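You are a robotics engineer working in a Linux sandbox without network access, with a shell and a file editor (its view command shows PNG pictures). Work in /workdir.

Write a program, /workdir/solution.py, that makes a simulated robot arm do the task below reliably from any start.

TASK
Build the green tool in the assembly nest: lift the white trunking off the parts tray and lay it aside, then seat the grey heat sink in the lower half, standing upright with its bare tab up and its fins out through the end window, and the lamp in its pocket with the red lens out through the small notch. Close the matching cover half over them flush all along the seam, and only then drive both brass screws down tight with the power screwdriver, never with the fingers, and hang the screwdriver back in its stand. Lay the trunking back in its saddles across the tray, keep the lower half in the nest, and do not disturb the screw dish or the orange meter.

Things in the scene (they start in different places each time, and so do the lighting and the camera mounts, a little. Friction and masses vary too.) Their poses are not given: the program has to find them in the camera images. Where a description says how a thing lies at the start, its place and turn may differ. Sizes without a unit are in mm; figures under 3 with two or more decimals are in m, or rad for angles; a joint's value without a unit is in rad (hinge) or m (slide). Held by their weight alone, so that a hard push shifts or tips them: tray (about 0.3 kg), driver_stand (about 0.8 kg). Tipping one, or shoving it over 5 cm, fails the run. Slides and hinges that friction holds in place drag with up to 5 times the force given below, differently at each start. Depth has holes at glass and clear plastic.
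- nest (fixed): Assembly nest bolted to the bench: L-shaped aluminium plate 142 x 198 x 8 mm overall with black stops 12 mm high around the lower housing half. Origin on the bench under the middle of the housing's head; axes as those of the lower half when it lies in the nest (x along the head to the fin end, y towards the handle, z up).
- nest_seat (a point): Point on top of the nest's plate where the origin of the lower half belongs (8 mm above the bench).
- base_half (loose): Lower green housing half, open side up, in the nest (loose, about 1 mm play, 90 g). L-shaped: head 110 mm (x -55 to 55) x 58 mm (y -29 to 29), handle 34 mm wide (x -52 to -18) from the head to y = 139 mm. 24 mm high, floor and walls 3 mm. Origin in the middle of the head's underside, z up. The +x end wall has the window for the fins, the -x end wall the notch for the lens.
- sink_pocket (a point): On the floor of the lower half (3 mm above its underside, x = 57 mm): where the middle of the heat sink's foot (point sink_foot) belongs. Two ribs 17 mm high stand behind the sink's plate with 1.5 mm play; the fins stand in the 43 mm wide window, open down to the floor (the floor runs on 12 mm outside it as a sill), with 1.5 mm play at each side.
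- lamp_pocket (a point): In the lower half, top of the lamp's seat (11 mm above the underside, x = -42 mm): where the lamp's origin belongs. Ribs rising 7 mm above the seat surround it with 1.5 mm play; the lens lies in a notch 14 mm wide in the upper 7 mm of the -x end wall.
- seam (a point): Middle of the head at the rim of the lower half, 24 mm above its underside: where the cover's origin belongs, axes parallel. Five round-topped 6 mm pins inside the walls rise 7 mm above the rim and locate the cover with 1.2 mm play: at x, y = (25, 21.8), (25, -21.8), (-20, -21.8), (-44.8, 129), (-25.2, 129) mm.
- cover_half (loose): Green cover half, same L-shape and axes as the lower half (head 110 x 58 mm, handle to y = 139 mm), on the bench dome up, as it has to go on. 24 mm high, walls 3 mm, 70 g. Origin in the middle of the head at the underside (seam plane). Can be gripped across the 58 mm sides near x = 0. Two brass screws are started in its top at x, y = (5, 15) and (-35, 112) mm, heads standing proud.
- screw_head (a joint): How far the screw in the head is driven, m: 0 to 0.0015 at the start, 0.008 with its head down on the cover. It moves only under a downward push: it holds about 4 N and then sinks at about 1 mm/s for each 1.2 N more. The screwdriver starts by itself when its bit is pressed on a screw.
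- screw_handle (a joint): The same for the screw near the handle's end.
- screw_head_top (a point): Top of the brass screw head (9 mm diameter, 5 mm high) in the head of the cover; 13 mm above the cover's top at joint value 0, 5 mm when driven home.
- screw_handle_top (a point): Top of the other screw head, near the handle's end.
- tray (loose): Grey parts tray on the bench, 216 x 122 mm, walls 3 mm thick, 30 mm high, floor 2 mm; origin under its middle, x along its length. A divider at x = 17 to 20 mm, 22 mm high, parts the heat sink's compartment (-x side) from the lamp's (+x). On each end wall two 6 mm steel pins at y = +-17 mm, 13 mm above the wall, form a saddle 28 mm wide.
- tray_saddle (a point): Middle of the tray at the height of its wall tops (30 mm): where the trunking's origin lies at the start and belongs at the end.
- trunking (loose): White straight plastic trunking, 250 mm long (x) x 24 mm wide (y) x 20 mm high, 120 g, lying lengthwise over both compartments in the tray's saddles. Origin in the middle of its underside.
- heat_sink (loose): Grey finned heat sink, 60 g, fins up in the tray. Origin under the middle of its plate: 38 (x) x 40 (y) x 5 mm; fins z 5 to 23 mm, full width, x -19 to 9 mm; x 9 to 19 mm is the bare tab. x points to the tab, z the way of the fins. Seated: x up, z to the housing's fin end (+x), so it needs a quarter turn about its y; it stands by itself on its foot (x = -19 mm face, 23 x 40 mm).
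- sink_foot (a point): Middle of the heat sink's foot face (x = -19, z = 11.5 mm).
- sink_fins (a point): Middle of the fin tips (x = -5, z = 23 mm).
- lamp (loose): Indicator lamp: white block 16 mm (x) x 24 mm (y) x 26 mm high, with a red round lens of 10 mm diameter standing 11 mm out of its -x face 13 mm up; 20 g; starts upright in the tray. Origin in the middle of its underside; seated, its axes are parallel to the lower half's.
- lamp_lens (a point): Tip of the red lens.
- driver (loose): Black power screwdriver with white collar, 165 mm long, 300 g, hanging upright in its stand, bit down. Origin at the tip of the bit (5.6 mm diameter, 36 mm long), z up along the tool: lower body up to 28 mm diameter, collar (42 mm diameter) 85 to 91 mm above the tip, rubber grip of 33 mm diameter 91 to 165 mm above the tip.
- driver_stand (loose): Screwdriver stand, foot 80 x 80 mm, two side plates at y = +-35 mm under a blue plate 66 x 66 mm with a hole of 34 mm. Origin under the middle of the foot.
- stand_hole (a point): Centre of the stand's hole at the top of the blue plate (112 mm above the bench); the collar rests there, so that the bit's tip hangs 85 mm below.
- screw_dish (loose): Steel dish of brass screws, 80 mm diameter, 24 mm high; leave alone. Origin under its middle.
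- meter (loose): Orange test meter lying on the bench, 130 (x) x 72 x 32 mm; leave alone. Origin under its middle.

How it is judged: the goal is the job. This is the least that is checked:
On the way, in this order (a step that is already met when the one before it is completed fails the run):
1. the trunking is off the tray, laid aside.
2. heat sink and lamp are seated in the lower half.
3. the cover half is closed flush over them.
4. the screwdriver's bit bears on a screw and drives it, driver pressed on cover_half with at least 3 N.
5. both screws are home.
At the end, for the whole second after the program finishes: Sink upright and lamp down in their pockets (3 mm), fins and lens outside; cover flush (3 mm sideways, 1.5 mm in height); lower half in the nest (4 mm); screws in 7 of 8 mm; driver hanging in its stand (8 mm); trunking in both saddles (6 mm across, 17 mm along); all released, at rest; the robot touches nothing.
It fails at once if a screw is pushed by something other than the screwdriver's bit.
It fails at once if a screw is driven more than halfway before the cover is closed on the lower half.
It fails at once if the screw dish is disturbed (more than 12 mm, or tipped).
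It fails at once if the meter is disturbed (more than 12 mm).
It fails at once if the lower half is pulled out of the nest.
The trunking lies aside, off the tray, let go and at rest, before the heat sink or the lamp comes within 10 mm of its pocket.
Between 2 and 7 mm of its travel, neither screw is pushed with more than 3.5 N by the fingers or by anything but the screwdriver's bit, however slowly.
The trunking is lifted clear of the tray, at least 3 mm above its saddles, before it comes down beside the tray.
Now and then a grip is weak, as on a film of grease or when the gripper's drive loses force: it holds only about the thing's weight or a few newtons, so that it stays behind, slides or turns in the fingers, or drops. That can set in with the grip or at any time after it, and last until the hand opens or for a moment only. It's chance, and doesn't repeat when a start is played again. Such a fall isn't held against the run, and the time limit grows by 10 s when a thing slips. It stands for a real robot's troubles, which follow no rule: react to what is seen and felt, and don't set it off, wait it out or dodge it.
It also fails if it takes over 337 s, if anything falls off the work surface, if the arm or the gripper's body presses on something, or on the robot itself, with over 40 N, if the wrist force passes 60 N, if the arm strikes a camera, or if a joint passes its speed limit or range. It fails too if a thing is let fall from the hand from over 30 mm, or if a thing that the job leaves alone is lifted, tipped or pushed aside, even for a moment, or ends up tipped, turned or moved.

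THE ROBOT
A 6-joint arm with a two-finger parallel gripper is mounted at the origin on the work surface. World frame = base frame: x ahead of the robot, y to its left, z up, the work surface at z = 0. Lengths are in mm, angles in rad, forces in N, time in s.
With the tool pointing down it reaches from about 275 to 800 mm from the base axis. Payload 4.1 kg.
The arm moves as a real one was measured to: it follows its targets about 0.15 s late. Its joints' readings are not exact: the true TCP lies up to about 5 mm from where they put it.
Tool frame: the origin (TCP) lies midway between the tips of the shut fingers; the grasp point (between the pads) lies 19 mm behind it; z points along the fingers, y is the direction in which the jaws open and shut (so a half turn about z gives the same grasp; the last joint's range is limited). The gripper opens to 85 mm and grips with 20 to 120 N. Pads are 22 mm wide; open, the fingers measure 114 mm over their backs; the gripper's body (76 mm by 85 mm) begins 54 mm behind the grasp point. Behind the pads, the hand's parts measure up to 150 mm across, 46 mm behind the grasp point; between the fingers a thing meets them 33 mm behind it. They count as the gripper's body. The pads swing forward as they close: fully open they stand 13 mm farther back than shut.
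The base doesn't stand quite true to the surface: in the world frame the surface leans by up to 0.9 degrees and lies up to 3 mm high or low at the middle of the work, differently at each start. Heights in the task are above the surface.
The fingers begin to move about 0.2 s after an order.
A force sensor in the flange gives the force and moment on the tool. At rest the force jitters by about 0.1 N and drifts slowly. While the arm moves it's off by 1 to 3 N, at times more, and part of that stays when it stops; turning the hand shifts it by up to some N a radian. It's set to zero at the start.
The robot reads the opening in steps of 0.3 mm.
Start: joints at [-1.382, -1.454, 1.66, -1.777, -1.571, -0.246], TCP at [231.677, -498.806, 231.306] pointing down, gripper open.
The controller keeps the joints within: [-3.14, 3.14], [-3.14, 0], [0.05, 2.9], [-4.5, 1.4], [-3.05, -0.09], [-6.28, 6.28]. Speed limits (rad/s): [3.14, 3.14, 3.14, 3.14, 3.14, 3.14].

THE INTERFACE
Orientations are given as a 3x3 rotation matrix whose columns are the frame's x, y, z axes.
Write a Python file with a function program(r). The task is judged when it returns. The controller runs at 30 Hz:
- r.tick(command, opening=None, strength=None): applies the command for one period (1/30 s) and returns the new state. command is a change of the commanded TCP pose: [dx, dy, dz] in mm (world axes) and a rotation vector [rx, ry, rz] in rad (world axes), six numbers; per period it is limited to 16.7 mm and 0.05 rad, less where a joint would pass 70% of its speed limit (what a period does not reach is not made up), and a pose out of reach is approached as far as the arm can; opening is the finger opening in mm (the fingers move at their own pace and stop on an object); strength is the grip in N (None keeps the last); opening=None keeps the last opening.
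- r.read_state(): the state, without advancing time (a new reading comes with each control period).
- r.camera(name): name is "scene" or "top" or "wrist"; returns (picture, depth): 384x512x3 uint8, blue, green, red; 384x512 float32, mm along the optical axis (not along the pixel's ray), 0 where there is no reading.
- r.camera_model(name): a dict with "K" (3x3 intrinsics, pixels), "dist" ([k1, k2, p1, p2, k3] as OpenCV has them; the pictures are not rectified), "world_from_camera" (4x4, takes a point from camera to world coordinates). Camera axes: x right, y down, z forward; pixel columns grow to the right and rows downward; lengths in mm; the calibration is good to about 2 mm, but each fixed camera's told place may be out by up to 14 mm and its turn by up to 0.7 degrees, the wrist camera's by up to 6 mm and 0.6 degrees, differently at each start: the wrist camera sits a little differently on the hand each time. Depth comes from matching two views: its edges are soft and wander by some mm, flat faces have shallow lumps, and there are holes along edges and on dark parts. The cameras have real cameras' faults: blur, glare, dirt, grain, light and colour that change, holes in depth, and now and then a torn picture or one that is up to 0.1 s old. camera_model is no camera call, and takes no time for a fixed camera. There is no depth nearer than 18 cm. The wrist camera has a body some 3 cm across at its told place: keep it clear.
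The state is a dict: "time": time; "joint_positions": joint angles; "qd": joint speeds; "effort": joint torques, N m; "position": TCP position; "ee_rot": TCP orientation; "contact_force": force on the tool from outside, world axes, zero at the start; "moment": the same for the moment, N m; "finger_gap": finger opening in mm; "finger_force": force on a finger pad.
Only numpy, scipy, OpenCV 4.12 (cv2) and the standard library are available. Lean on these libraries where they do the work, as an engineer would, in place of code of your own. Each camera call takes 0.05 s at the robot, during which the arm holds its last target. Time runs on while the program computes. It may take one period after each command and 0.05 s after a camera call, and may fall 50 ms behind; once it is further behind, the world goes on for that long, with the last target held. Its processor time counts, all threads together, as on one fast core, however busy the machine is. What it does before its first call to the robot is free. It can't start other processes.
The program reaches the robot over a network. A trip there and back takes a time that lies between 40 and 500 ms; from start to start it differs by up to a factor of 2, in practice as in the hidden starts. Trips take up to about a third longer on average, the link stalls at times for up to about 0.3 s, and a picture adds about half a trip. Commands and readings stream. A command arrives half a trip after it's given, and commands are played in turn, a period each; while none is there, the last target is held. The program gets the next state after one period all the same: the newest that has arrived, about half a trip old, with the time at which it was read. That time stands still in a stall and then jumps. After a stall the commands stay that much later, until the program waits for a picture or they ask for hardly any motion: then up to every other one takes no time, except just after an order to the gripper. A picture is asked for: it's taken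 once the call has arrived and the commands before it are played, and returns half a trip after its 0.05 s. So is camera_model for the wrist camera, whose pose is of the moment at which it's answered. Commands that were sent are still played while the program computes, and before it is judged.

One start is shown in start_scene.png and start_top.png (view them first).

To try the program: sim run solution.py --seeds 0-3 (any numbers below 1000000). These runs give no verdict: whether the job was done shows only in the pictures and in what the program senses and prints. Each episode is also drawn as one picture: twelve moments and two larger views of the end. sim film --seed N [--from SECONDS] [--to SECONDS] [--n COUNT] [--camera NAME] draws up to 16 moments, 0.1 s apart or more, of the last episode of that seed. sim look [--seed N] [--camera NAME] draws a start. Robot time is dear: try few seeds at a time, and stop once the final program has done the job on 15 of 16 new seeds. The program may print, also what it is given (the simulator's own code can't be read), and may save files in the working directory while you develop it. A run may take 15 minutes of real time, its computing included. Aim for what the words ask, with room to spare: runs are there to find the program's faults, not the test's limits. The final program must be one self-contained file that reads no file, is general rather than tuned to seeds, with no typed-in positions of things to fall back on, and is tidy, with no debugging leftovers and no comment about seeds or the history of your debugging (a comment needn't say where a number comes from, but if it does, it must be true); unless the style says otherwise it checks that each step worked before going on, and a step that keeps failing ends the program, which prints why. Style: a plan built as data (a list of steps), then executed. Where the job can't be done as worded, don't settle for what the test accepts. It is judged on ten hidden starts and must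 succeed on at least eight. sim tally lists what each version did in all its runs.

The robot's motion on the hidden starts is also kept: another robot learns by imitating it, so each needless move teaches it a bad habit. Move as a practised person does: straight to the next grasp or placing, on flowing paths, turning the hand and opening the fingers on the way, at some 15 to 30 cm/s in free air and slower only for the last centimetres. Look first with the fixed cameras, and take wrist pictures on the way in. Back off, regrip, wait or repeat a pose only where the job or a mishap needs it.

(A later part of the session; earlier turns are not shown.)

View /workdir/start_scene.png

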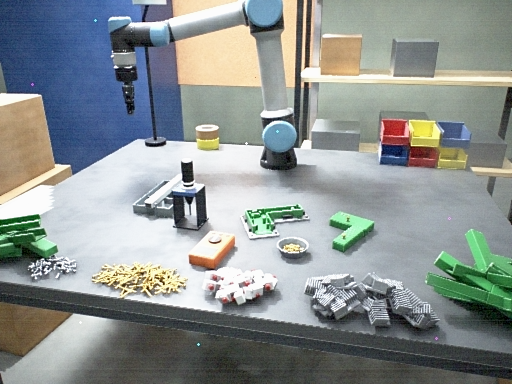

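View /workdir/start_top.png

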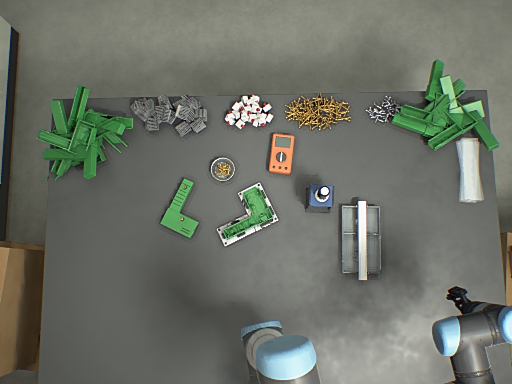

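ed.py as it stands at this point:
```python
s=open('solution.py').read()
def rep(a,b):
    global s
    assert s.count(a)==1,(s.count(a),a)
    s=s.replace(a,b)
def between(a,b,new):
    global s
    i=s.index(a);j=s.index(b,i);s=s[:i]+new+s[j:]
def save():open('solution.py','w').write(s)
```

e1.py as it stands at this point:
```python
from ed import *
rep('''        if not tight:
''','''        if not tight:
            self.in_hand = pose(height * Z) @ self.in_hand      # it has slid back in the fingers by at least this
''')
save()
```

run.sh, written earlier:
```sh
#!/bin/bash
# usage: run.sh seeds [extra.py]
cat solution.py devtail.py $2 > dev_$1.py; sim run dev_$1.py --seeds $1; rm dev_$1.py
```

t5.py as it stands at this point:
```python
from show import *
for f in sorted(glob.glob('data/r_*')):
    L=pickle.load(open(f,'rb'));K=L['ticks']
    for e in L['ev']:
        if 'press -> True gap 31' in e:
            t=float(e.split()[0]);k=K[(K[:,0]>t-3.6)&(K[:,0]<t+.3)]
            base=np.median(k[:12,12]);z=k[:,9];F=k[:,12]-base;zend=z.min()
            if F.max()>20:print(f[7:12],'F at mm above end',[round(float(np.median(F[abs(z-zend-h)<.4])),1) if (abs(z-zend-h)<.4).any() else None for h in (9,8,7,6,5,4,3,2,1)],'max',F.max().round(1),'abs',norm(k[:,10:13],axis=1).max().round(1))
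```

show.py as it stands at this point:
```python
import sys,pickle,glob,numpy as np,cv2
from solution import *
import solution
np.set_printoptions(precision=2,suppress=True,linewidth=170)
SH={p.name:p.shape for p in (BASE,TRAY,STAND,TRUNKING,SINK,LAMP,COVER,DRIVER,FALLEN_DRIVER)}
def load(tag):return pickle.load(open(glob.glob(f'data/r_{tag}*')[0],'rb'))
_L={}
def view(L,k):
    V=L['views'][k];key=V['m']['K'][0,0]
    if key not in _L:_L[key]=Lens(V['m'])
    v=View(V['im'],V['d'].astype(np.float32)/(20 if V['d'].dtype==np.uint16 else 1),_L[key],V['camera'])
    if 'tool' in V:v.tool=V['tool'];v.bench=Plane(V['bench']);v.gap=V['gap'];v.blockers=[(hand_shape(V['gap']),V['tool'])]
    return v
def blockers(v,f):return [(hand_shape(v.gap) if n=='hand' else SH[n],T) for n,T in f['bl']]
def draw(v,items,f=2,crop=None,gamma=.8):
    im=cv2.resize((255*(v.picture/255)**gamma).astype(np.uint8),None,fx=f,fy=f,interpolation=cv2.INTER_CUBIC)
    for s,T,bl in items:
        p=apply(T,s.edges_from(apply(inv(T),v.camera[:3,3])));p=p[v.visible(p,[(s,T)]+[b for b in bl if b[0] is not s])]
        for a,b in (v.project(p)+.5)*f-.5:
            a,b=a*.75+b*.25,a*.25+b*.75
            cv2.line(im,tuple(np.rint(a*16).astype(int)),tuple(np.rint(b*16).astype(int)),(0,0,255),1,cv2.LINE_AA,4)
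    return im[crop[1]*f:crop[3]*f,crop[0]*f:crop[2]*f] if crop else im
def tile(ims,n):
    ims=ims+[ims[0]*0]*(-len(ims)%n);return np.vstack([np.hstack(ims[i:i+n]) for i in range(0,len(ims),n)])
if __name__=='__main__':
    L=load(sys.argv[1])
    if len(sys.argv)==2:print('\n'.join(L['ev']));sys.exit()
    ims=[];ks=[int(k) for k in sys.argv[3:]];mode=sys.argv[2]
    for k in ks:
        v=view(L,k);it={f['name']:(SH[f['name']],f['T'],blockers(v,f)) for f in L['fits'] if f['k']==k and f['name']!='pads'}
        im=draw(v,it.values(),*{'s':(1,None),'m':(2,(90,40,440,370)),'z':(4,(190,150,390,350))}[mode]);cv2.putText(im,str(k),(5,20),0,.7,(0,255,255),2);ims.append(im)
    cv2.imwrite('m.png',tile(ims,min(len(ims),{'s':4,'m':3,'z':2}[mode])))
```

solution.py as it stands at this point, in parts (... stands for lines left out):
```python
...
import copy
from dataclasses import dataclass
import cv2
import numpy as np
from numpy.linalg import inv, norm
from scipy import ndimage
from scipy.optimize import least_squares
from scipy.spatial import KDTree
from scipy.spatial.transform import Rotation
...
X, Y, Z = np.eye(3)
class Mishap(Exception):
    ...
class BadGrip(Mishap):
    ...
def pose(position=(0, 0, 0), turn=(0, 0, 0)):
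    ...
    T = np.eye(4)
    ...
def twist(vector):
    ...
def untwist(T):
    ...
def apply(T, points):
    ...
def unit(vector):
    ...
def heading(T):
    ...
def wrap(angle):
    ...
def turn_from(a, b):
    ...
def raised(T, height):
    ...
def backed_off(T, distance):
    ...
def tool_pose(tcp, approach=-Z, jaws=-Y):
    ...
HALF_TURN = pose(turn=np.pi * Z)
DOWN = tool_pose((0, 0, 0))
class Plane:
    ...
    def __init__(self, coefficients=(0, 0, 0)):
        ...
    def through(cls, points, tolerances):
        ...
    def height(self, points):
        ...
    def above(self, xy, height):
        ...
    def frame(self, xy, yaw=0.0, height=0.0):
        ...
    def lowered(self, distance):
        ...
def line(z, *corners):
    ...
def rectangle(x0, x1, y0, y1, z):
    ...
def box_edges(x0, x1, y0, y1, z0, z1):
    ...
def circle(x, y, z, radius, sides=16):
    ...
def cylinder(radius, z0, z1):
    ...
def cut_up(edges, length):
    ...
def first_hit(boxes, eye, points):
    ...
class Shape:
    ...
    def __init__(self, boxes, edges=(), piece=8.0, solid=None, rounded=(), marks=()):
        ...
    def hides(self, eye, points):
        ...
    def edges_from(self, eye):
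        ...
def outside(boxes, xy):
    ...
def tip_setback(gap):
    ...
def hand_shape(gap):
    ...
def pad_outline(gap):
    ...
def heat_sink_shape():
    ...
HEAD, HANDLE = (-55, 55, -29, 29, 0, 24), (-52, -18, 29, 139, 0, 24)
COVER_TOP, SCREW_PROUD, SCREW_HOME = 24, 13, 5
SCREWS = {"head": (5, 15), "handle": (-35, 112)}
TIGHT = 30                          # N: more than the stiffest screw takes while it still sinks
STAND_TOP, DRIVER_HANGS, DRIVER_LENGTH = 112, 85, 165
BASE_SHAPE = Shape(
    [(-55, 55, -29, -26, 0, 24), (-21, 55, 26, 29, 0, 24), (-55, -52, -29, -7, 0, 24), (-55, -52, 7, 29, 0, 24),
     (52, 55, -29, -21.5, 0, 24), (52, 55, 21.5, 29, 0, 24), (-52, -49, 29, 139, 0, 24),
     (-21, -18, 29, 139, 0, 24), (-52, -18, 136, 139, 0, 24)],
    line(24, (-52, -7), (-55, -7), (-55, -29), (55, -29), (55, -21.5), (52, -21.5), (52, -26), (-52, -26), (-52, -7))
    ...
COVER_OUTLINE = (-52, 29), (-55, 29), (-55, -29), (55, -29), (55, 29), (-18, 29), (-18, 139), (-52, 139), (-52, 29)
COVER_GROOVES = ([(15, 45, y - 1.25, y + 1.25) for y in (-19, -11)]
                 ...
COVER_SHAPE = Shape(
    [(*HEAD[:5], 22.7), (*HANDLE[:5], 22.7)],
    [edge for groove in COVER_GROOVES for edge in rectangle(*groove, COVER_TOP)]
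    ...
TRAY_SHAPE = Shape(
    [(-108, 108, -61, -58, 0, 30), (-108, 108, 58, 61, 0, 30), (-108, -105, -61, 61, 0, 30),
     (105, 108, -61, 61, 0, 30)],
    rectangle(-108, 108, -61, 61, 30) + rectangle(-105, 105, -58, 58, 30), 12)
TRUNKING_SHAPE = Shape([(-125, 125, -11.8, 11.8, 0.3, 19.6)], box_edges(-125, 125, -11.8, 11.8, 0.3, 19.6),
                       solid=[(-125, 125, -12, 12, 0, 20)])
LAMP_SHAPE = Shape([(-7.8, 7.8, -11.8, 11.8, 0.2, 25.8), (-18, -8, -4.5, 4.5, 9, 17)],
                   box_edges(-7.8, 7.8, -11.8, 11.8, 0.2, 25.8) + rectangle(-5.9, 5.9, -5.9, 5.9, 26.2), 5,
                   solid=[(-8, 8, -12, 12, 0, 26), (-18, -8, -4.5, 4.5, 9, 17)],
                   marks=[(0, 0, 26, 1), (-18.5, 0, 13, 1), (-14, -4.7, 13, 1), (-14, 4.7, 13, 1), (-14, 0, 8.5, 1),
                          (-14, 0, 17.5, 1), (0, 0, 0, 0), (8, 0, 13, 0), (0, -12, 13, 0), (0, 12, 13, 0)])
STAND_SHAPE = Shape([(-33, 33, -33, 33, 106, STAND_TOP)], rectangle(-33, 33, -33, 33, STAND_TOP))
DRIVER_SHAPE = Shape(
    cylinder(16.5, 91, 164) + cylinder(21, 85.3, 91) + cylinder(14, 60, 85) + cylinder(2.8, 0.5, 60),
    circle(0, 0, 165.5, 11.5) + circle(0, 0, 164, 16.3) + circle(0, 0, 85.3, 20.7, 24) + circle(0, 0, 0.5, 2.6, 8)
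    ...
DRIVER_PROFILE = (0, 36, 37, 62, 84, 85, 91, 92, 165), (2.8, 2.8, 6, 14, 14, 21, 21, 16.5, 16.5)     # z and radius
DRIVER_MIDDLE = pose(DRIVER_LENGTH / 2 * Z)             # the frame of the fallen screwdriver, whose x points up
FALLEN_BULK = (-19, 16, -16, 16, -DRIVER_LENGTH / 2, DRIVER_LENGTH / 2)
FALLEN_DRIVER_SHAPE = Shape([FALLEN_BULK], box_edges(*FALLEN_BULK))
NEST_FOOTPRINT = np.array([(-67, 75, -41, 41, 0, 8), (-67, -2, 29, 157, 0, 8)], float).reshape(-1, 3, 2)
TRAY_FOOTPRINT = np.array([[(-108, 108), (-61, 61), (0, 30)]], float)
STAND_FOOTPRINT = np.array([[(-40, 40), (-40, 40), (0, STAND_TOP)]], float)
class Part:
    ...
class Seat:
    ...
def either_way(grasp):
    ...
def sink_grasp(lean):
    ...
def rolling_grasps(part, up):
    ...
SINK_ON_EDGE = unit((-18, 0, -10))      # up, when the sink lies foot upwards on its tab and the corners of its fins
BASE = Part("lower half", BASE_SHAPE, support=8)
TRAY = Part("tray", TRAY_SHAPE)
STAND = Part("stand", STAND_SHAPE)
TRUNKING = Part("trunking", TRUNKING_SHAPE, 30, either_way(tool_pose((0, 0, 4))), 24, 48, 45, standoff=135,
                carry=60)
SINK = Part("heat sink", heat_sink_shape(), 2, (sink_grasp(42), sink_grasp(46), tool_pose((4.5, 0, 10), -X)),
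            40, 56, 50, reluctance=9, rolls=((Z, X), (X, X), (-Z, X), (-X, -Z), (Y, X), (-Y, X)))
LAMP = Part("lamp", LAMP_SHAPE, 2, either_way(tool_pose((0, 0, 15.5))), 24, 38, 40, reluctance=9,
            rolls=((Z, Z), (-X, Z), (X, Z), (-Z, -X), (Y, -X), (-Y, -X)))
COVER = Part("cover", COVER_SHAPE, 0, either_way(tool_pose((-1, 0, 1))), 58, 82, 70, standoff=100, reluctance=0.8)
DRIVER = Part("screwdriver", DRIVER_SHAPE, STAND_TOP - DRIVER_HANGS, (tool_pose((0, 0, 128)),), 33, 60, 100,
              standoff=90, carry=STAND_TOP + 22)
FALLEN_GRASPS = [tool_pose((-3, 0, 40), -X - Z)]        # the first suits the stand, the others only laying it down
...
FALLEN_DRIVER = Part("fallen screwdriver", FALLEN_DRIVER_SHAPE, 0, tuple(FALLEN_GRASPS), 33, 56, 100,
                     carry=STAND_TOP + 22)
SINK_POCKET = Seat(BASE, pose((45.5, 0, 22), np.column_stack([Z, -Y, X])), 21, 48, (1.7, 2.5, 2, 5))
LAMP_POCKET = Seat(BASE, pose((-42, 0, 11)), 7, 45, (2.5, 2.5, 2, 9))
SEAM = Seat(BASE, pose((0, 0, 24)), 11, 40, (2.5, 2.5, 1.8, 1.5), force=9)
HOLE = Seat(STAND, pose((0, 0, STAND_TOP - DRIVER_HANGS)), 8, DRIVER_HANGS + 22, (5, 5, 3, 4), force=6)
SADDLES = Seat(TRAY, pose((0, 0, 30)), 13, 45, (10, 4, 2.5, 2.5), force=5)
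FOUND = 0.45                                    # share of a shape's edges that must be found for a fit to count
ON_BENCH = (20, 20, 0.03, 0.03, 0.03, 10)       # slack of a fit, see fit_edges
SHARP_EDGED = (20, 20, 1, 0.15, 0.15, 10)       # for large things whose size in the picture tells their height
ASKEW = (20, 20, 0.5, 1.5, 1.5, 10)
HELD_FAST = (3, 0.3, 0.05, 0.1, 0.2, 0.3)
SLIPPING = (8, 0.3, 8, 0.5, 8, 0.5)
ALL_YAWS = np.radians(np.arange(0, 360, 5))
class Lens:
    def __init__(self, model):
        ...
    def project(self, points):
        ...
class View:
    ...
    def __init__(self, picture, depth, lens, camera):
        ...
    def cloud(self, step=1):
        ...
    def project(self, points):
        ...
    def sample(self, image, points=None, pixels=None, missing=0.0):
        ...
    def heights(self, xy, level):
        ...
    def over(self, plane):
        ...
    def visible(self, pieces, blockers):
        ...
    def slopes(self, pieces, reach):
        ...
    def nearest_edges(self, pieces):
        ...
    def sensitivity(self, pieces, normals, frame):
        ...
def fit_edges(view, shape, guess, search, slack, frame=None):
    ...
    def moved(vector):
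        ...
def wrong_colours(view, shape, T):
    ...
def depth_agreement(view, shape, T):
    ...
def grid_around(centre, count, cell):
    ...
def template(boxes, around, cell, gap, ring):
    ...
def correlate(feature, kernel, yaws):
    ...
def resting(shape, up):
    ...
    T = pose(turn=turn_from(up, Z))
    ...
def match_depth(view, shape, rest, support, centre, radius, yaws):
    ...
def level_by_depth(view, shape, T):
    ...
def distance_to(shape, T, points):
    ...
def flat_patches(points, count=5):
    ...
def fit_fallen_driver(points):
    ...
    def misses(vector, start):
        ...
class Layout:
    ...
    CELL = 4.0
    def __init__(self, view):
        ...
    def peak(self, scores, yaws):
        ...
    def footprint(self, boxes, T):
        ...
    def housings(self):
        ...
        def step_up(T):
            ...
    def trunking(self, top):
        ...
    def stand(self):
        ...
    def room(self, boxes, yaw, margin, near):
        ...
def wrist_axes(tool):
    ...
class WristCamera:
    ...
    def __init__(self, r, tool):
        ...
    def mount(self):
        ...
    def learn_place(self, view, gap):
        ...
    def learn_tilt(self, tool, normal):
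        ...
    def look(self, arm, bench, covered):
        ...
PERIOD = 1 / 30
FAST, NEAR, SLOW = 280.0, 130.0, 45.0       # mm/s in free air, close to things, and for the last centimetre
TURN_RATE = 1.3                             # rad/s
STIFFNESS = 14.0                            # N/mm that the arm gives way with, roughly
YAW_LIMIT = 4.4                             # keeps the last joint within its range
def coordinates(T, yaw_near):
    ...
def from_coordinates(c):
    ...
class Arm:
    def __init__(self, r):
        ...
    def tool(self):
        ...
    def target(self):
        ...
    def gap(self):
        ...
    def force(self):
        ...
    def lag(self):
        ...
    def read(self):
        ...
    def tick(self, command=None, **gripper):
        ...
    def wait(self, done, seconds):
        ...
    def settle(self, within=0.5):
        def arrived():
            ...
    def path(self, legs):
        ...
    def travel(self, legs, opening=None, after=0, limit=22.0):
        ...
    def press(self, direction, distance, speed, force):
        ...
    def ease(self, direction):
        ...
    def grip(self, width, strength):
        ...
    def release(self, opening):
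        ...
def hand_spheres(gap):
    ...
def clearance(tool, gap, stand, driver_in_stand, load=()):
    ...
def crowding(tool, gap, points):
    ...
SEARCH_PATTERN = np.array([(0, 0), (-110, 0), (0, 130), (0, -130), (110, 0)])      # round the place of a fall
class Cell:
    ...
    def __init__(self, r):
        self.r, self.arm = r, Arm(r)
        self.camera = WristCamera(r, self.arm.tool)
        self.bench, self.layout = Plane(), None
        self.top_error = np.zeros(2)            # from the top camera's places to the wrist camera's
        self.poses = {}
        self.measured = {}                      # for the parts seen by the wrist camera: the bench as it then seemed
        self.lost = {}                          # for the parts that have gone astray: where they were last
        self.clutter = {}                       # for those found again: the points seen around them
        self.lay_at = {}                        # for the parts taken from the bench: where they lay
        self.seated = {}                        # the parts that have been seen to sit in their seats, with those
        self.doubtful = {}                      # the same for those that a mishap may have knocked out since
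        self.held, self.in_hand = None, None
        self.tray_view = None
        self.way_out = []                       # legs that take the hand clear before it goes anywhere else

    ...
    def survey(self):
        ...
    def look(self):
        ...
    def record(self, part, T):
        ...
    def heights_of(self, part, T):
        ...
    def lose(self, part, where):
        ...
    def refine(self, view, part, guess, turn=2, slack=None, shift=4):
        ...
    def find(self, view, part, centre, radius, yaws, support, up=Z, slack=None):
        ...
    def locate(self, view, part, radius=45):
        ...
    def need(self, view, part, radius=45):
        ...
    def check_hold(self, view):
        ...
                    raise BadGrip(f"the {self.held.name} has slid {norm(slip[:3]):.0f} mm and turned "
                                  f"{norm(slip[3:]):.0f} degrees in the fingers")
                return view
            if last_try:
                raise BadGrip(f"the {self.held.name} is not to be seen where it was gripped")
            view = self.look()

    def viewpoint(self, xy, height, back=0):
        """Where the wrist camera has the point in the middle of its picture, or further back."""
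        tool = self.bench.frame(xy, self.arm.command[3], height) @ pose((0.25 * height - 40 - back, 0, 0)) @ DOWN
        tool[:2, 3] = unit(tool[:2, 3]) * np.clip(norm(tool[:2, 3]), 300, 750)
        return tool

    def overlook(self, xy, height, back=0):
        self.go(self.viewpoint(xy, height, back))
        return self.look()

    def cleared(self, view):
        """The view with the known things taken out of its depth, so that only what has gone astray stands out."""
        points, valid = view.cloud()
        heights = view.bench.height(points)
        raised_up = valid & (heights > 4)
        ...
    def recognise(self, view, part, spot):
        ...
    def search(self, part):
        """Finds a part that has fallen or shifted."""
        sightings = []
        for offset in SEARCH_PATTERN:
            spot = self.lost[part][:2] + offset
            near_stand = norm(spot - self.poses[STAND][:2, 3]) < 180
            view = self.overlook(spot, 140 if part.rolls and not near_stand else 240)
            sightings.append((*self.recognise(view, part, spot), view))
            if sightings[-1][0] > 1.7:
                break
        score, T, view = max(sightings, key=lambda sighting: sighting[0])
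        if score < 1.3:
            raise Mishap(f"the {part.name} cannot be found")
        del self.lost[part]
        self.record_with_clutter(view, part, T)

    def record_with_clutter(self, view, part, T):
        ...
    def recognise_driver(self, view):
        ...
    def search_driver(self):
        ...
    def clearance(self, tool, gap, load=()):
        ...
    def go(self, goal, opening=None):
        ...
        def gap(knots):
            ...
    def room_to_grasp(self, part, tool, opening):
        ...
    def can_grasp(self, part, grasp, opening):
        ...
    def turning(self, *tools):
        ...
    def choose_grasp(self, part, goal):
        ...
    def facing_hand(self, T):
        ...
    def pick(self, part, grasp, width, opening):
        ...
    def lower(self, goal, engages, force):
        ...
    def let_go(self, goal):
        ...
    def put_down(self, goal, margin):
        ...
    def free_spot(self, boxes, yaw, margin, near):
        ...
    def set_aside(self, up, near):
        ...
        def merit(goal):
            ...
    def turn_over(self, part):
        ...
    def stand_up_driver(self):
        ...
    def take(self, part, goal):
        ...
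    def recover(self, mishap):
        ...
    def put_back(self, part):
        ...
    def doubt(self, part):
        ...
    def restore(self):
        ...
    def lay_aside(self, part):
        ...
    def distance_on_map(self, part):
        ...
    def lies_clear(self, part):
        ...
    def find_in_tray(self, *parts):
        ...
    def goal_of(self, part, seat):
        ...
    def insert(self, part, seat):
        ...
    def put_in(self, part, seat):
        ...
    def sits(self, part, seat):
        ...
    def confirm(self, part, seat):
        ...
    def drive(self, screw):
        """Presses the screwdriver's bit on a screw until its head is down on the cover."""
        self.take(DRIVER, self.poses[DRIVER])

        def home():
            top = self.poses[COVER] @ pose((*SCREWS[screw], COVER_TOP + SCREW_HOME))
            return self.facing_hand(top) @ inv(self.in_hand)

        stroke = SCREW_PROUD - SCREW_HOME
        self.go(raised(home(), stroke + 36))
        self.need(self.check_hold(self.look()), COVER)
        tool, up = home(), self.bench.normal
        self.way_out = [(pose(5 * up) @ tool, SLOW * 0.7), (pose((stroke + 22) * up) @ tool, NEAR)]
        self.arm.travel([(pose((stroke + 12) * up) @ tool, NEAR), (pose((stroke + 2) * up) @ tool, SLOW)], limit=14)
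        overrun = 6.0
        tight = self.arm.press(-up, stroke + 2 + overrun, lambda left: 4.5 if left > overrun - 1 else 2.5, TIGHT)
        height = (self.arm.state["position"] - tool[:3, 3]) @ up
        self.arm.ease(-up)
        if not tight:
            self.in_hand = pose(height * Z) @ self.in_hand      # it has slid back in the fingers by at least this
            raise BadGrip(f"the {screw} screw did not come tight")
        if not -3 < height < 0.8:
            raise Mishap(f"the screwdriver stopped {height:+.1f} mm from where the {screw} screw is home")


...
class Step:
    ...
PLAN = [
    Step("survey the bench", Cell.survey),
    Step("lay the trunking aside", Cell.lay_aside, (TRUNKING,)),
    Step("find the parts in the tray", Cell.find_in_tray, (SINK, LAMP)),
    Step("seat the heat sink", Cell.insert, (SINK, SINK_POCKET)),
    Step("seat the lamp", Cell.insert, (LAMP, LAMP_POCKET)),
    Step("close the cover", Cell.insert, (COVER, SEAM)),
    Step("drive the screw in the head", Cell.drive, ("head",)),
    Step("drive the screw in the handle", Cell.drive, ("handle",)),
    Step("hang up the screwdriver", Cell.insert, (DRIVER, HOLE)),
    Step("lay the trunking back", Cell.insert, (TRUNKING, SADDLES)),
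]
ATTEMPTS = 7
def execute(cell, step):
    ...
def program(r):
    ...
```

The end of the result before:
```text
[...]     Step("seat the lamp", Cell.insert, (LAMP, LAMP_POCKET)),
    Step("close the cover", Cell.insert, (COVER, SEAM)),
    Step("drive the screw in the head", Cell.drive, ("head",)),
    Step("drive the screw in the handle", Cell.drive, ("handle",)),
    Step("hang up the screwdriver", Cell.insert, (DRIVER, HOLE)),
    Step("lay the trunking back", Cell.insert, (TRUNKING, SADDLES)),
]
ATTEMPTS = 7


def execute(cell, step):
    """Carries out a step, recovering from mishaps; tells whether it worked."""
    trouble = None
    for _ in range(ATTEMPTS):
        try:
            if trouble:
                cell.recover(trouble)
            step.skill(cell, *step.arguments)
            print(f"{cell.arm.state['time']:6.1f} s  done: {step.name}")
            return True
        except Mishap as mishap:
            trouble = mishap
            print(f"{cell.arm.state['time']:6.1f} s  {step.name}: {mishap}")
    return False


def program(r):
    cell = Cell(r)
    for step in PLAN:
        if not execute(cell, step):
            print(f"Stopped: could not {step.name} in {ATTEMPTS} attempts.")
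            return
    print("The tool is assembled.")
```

```bash
cd /workdir && cat > t5.py <<'E'
from show import *
for f in sorted(glob.glob('data/r_*')):
    L=pickle.load(open(f,'rb'));K=L['ticks']
    for e in L['ev']:
        if 'press -> True gap 31' in e:
            t=float(e.split()[0]);k=K[(K[:,0]>t-5)&(K[:,0]<t+.06)]
            if k[:,12].max()<20:continue
            dz=np.diff(k[:,3]);i=np.where((abs(dz+.15)<.002))[0][0]
            print(f[7:12],'height',round(k[:,9].min()-(k[i,3]-10),2))
E
python3 t5.py; sed -n '/    def pick(self/,/    def lower(self/p' solution.py
```

```text
    def pick(self, part, grasp, width, opening):
        """Goes to the part, measures it on the way in and grips it."""
        self.go(backed_off(self.poses[part] @ grasp, part.standoff), opening if TRAY in self.measured else None)
        view = None if part is FALLEN_DRIVER else self.need(self.look(), part)
        if TRAY not in self.measured:
            view = self.need(view, TRAY)
            self.camera.depth_scale = 1 - self.bench.height(self.poses[TRAY][:3, 3]) / (view.camera[2, 3] - 30)
        if part is DRIVER:
            self.poses[STAND] = self.bench.frame(self.poses[part][:2, 3], heading(self.poses[STAND]))
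            self.need(view, STAND, 5)
            self.poses[part] = self.facing_hand(self.poses[part])
        tool = self.poses[part] @ grasp
        self.way_out = [(backed_off(tool, part.standoff), NEAR)]
        self.arm.travel([(backed_off(tool, 45), FAST * 0.7), (backed_off(tool, 8), NEAR * 0.8), (tool, SLOW)],
                        opening, limit=14)
        self.arm.settle(2.0)
        self.arm.grip(width, part.strength)
        self.held, self.in_hand = part, inv(grasp)
        self.clutter.pop(part, None)
        self.seated.pop(part, None)
        heights = self.heights_of(part, self.poses[part])
        if self.poses[part][2, 2] > 0.999 and heights.min() < 3:
            self.lay_at[part] = self.poses[part]
        lift = max(part.carry - heights.min(), 30)
        self.way_out = [(pose(height * self.bench.normal) @ tool, speed)
                        for height, speed in ((12, SLOW * 1.5), (lift, NEAR * 1.3))]

    def lower(self, goal, engages, force):
Traceback (most recent call last):
  File "/workdir/t5.py", line 8, in <module>
    dz=np.diff(k[:,3]);i=np.where((abs(dz+.15)<.002))[0][0]
                         ~~~~~~~~~~~~~~~~~~~~~~~~~~~~~~~^^^
IndexError: index 0 is out of bounds for axis 0 with size 0
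```

```bash
cd /workdir && sed -i 's/;i=np.where((abs(dz+.15)<.002))\[0\]\[0\]/;i=np.where((abs(dz+.15)<.002))[0]\n            if not len(i):continue\n            i=i[0]/' t5.py; python3 t5.py
```

```text
19242 height -0.36
19242 height -1.11
19248 height -0.74
19248 height -0.95
19389 height -0.91
19389 height -0.7
19449 height 0.26
19449 height 0.79
23072 height -0.8
23072 height -0.71
23082 height -1.02
23082 height -0.97
23150 height -0.36
23150 height -1.04
23152 height -35.08
23152 height -1.96
```

```bash
cd /workdir && cat > e1.py <<'E'
from ed import *
rep("if not -3 < height < 0.8:","if not -3.5 < height < 2:       # beside the screw the bit goes 5 mm deeper")
between("    def viewpoint(self","    def overlook(",
'''    def viewpoint(self, xy, height, back=0):
        """Where the wrist camera has the point in the middle of its picture, or further back; higher by the stand."""
        for height in np.arange(height, height + 130, 20):
            tool = self.bench.frame(xy, self.arm.command[3], height) @ pose((0.25 * height - 40 - back, 0, 0)) @ DOWN
            tool[:2, 3] = unit(tool[:2, 3]) * np.clip(norm(tool[:2, 3]), 300, 750)
            if not -np.inf < self.clearance(tool, self.arm.gap) < 12:
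                break
        return tool

''')
rep('''            near_stand = norm(spot - self.poses[STAND][:2, 3]) < 180
            view = self.overlook(spot, 140 if part.rolls and not near_stand else 240)
''','''            view = self.overlook(spot, 140 if part.rolls else 240)
''')
rep("self.seated = {}                        # the parts that have been seen to sit in their seats, with those",
    "self.seated = {}                        # for the parts seen to sit in their seats: the seat")
save()
E
python3 e1.py; awk 'length>120{print FILENAME": "FNR": "length}' solution.py; python3 -c "import solution" && cp solution.py final_a.py && sim run solution.py --seeds 100-103
```

```text
seed 100: ran (86.06 s, 1.0 s of it while the program computed)
  peaks (forces smoothed over 0.04 s; joint_speed as a share of its limit): {'wrist_N': 28.62, 'joint_speed': 0.5}
  printed:
       0.9 s  done: survey the bench
      11.1 s  done: lay the trunking aside
      11.1 s  done: find the parts in the tray
      23.6 s  done: seat the heat sink
      35.8 s  done: seat the lamp
      47.9 s  done: close the cover
      58.3 s  done: drive the screw in the head
      64.4 s  done: drive the screw in the handle
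      72.1 s  done: hang up the screwdriver
      84.7 s  done: lay the trunking back
    The tool is assembled.
seed 101: ran (87.21 s, 0.9 s of it while the program computed)
  peaks (forces smoothed over 0.04 s; joint_speed as a share of its limit): {'wrist_N': 31.47, 'joint_speed': 0.59}
  printed:
       0.8 s  done: survey the bench
      11.3 s  done: lay the trunking aside
      11.3 s  done: find the parts in the tray
      24.9 s  done: seat the heat sink
      37.4 s  done: seat the lamp
      49.9 s  done: close the cover
      60.9 s  done: drive the screw in the head
      67.2 s  done: drive the screw in the handle
      74.6 s  done: hang up the screwdriver
      85.8 s  done: lay the trunking back
    The tool is assembled.
seed 102: ran (89.98 s, 0.89 s of it while the program computed)
  peaks (forces smoothed over 0.04 s; joint_speed as a share of its limit): {'wrist_N': 30.15, 'joint_speed': 0.58}
  printed:
       0.8 s  done: survey the bench
      12.7 s  done: lay the trunking aside
      12.7 s  done: find the parts in the tray
      25.4 s  done: seat the heat sink
      37.7 s  done: seat the lamp
      42.3 s  close the cover: the part slipped out of the fingers
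      53.8 s  done: close the cover
      64.6 s  done: drive the screw in the head
      70.5 s  done: drive the screw in the handle
      77.3 s  done: hang up the screwdriver
      88.6 s  done: lay the trunking back
    The tool is assembled.
seed 103: stopped at 81.31 s: the force at the wrist passed 60 N (81.31 s, 0.9 s of it while the program computed)
  peaks (forces smoothed over 0.04 s; joint_speed as a share of its limit): {'wrist_N': 63.81, 'joint_speed': 0.64}
  printed:
       0.8 s  done: survey the bench
      12.6 s  done: lay the trunking aside
      12.6 s  done: find the parts in the tray
      25.9 s  done: seat the heat sink
      39.0 s  done: seat the lamp
      50.8 s  done: close the cover
      62.8 s  done: drive the screw in the head
      70.1 s  done: drive the screw in the handle
      77.5 s  done: hang up the screwdriver
seed 100 drawn, picture: /workdir/pics/film_47_100.png
seed 101 drawn, picture: /workdir/pics/film_47_101.png
seed 102 drawn, picture: /workdir/pics/film_47_102.png
seed 103 drawn, picture: /workdir/pics/film_47_103.png
4 run
```

```bash
cd /workdir && sim film --seed 103 --from 77.3 --to 81.3 --n 12 --camera wrist; sim film --seed 103 --from 77.3 --to 81.3 --n 8 --camera scene
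```

View /workdir/pics/film_47_103.png

```text
picture: /workdir/pics/part_1_103.png
picture: /workdir/pics/part_2_103.png
```

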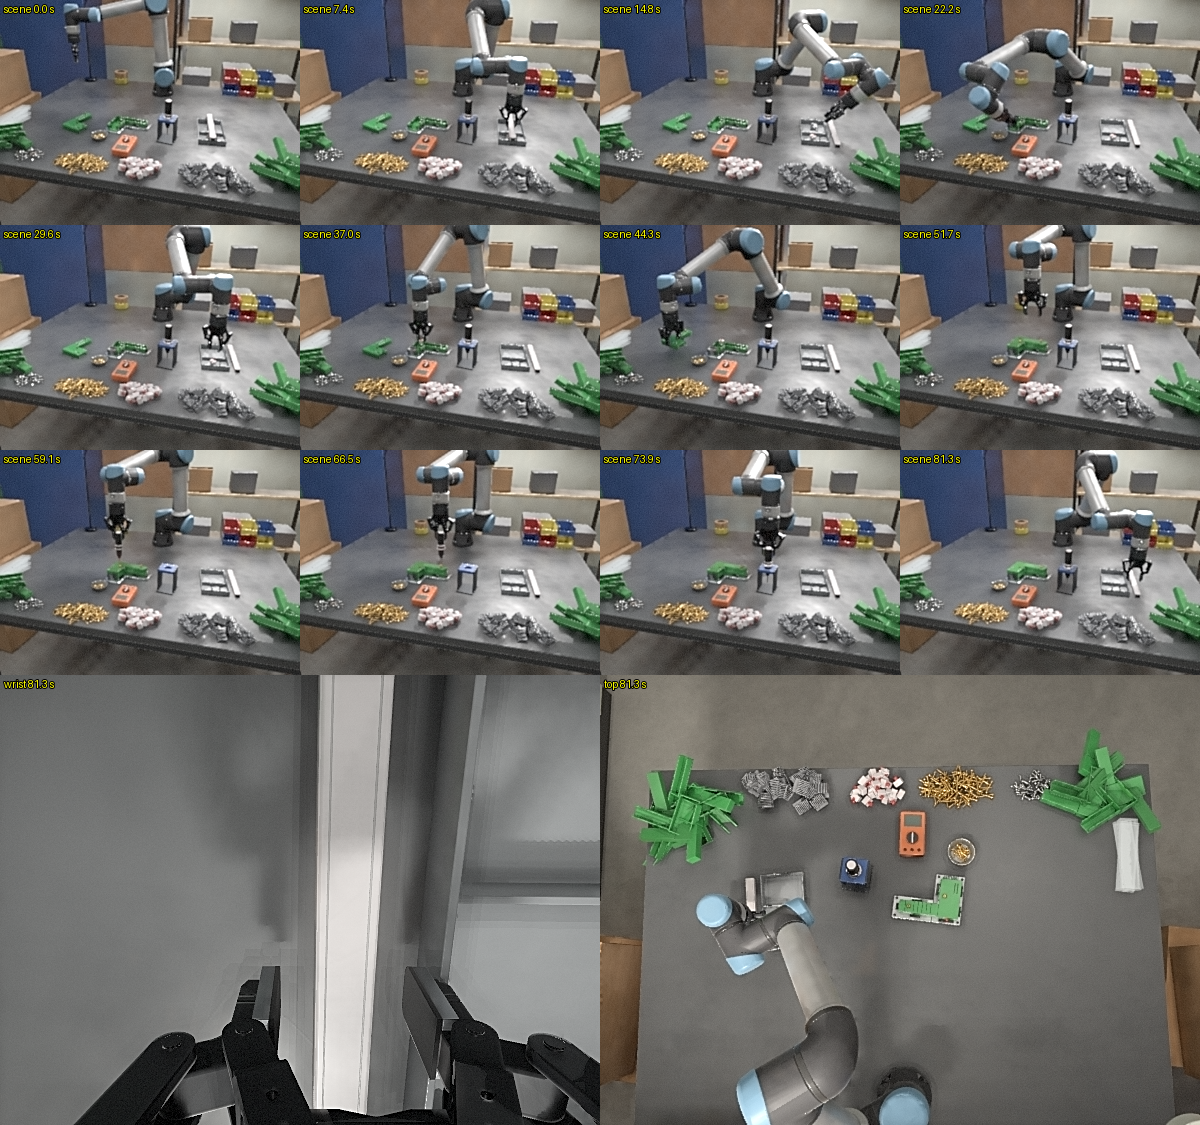

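```bash
cd /workdir && sim film --seed 103 --from 7 --to 19 --n 16 --camera wrist; echo 'del PLAN[3:]' > xf.py; ./run.sh 103 xf.py
```

```text
picture: /workdir/pics/part_3_103.png
seed 103: ran (14.44 s, 0.65 s of it while the program computed)
  peaks (forces smoothed over 0.04 s; joint_speed as a share of its limit): {'wrist_N': 7.97, 'joint_speed': 0.24}
  printed:
       0.9 s  done: survey the bench
      12.9 s  done: lay the trunking aside
      12.9 s  done: find the parts in the tray
    The tool is assembled.
    log 23856_98_977 real 65
seed 103 drawn, picture: /workdir/pics/film_48_103.png
1 run
```

View /workdir/pics/part_3_103.png

```bash
cd /workdir && python3 show.py 23856 | cut -c1-150
```

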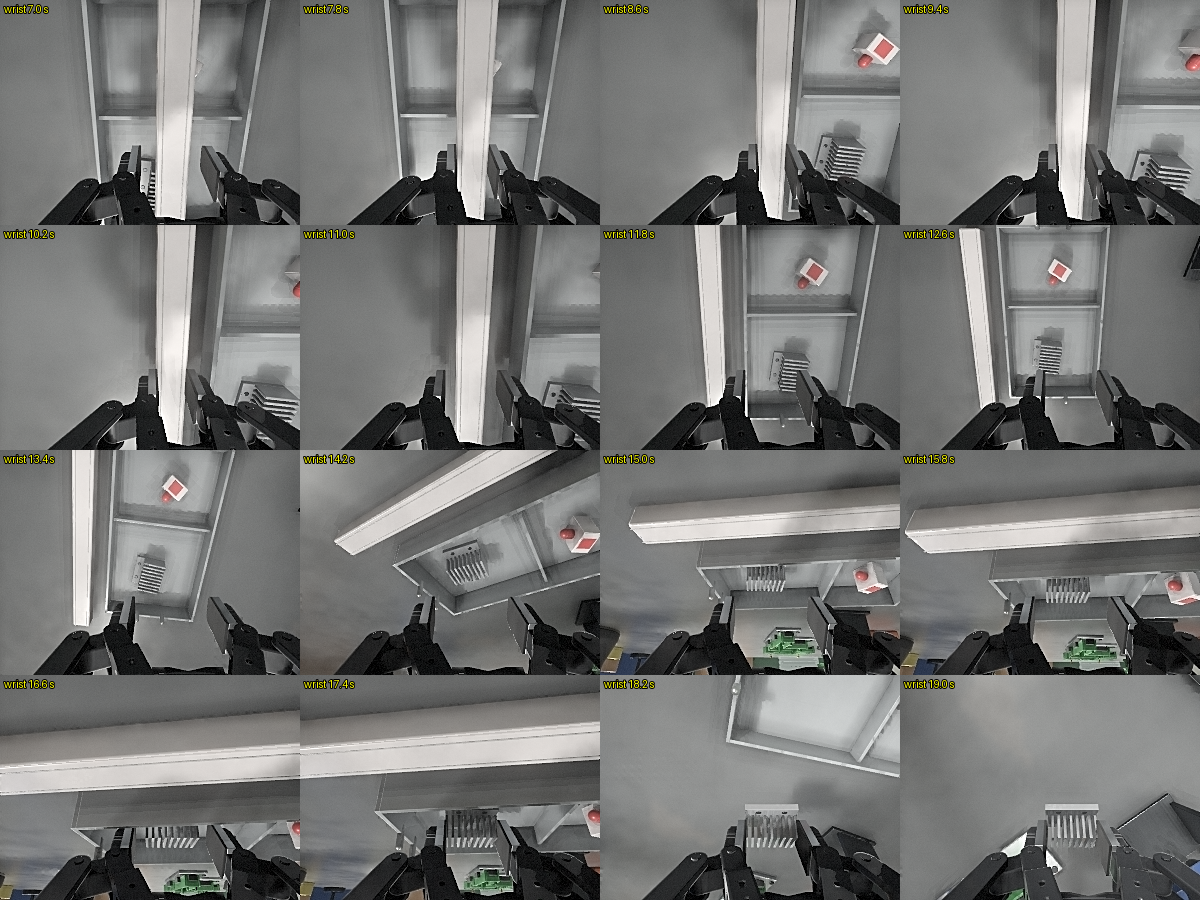

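```text
   0.0    fit stand q=0.95 moved [-0.76  2.68  0.    0.   -0.   24.62] at [616.87 154.64 -10.04] -9.4
   0.0    fit stand q=0.85 moved [-0.36  2.72  0.    0.   -0.    2.56] at [616.17 154.73 -10.04] -8.4
   0.0    fit stand q=0.86 moved [  0.65   2.65   0.     0.    -0.   -19.21] at [616.13 154.72 -10.04] -8.2
   0.0    fit stand q=0.50 moved [-1.74 -8.34 -0.   -0.   -0.   -7.53] at [619.22 144.11 -10.13] 26.5
   0.9    fit pads q=0.93 moved [-2.34  2.85 -0.29 -0.   -0.    0.25] at [-2.34  2.85 -0.29] 0.2
   0.9 look 1 tcp [ 231.68 -498.81  231.31] normal [-0.2   0.17] z0 -3.2 tilt [-0.02 -0.04] shift [-2.34  2.85 -0.29  0.25]
   4.6 go -> None gap 85.4
   5.1    fit pads q=0.94 moved [-0.07 -0.04  0.09 -0.   -0.   -0.06] at [-2.41  2.81 -0.2 ] 0.2
   5.1 look 2 tcp [508.   343.98 169.  ] normal [-0.47 -0.05] z0 0.1 tilt [ 0.02 -0.09] shift [-2.38  2.83 -0.24  0.21]
   5.1    depth trunking [0.84] up [0. 0. 1.]
   5.1    fit trunking q=0.90 moved [ 1.08 -1.43 -0.01 -0.01 -0.01 -0.65] at [509.19 322.66  30.1 ] 3.9
   5.1    depth tray [0.55] up [0. 0. 1.]
   5.1    fit tray q=0.97 moved [-0.69 -1.45  0.58 -0.02 -0.03 -0.69] at [516.61 323.16   0.75] 3.8
   7.3 grip -> None gap 22.9
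   8.5 go -> None gap 22.9
  10.6 press -> True gap 22.9
  10.7 lower -> 0.5018454244162899 gap 22.9
  11.1 release -> None gap 37.5
  12.4 go -> None gap 40.9
  12.9 look 3 tcp [494.13 322.67 129.97] normal [-0.46 -0.05] z0 0.5 tilt [ 0.02 -0.09] shift [-2.38  2.83 -0.24  0.21]
  12.9    fit trunking q=0.67 moved [ 0.28 -0.92 -0.    0.01  0.    0.03] at [489.53 429.76   0.57] 3.9
  12.9    fit tray q=0.98 moved [ 0.22 -0.24 -0.56  0.   -0.02  0.02] at [516.85 322.94   0.72] 3.8
  12.9    depth heat sink [0.75 0.55 0.75 0.55] up [0. 0. 1.]
  12.9    fit heat sink q=0.80 moved [-1.02  1.81 -0.   -0.    0.   -3.05] at [465.04 327.91   2.28] 87.0
  12.9    fit heat sink q=0.79 moved [ 1.04 -2.34 -0.    0.   -0.   -3.03] at [464.51 317.9    2.27] -93.0
  12.9    depth lamp [0.82 0.57 0.57 0.58] up [0. 0. 1.]
  12.9    fit lamp q=0.86 moved [-0.37 -0.25  0.   -0.   -0.    1.08] at [578.4  318.9    3.19] -28.9
```

View /workdir/pics/part_1_103.png

View /workdir/pics/part_2_103.png

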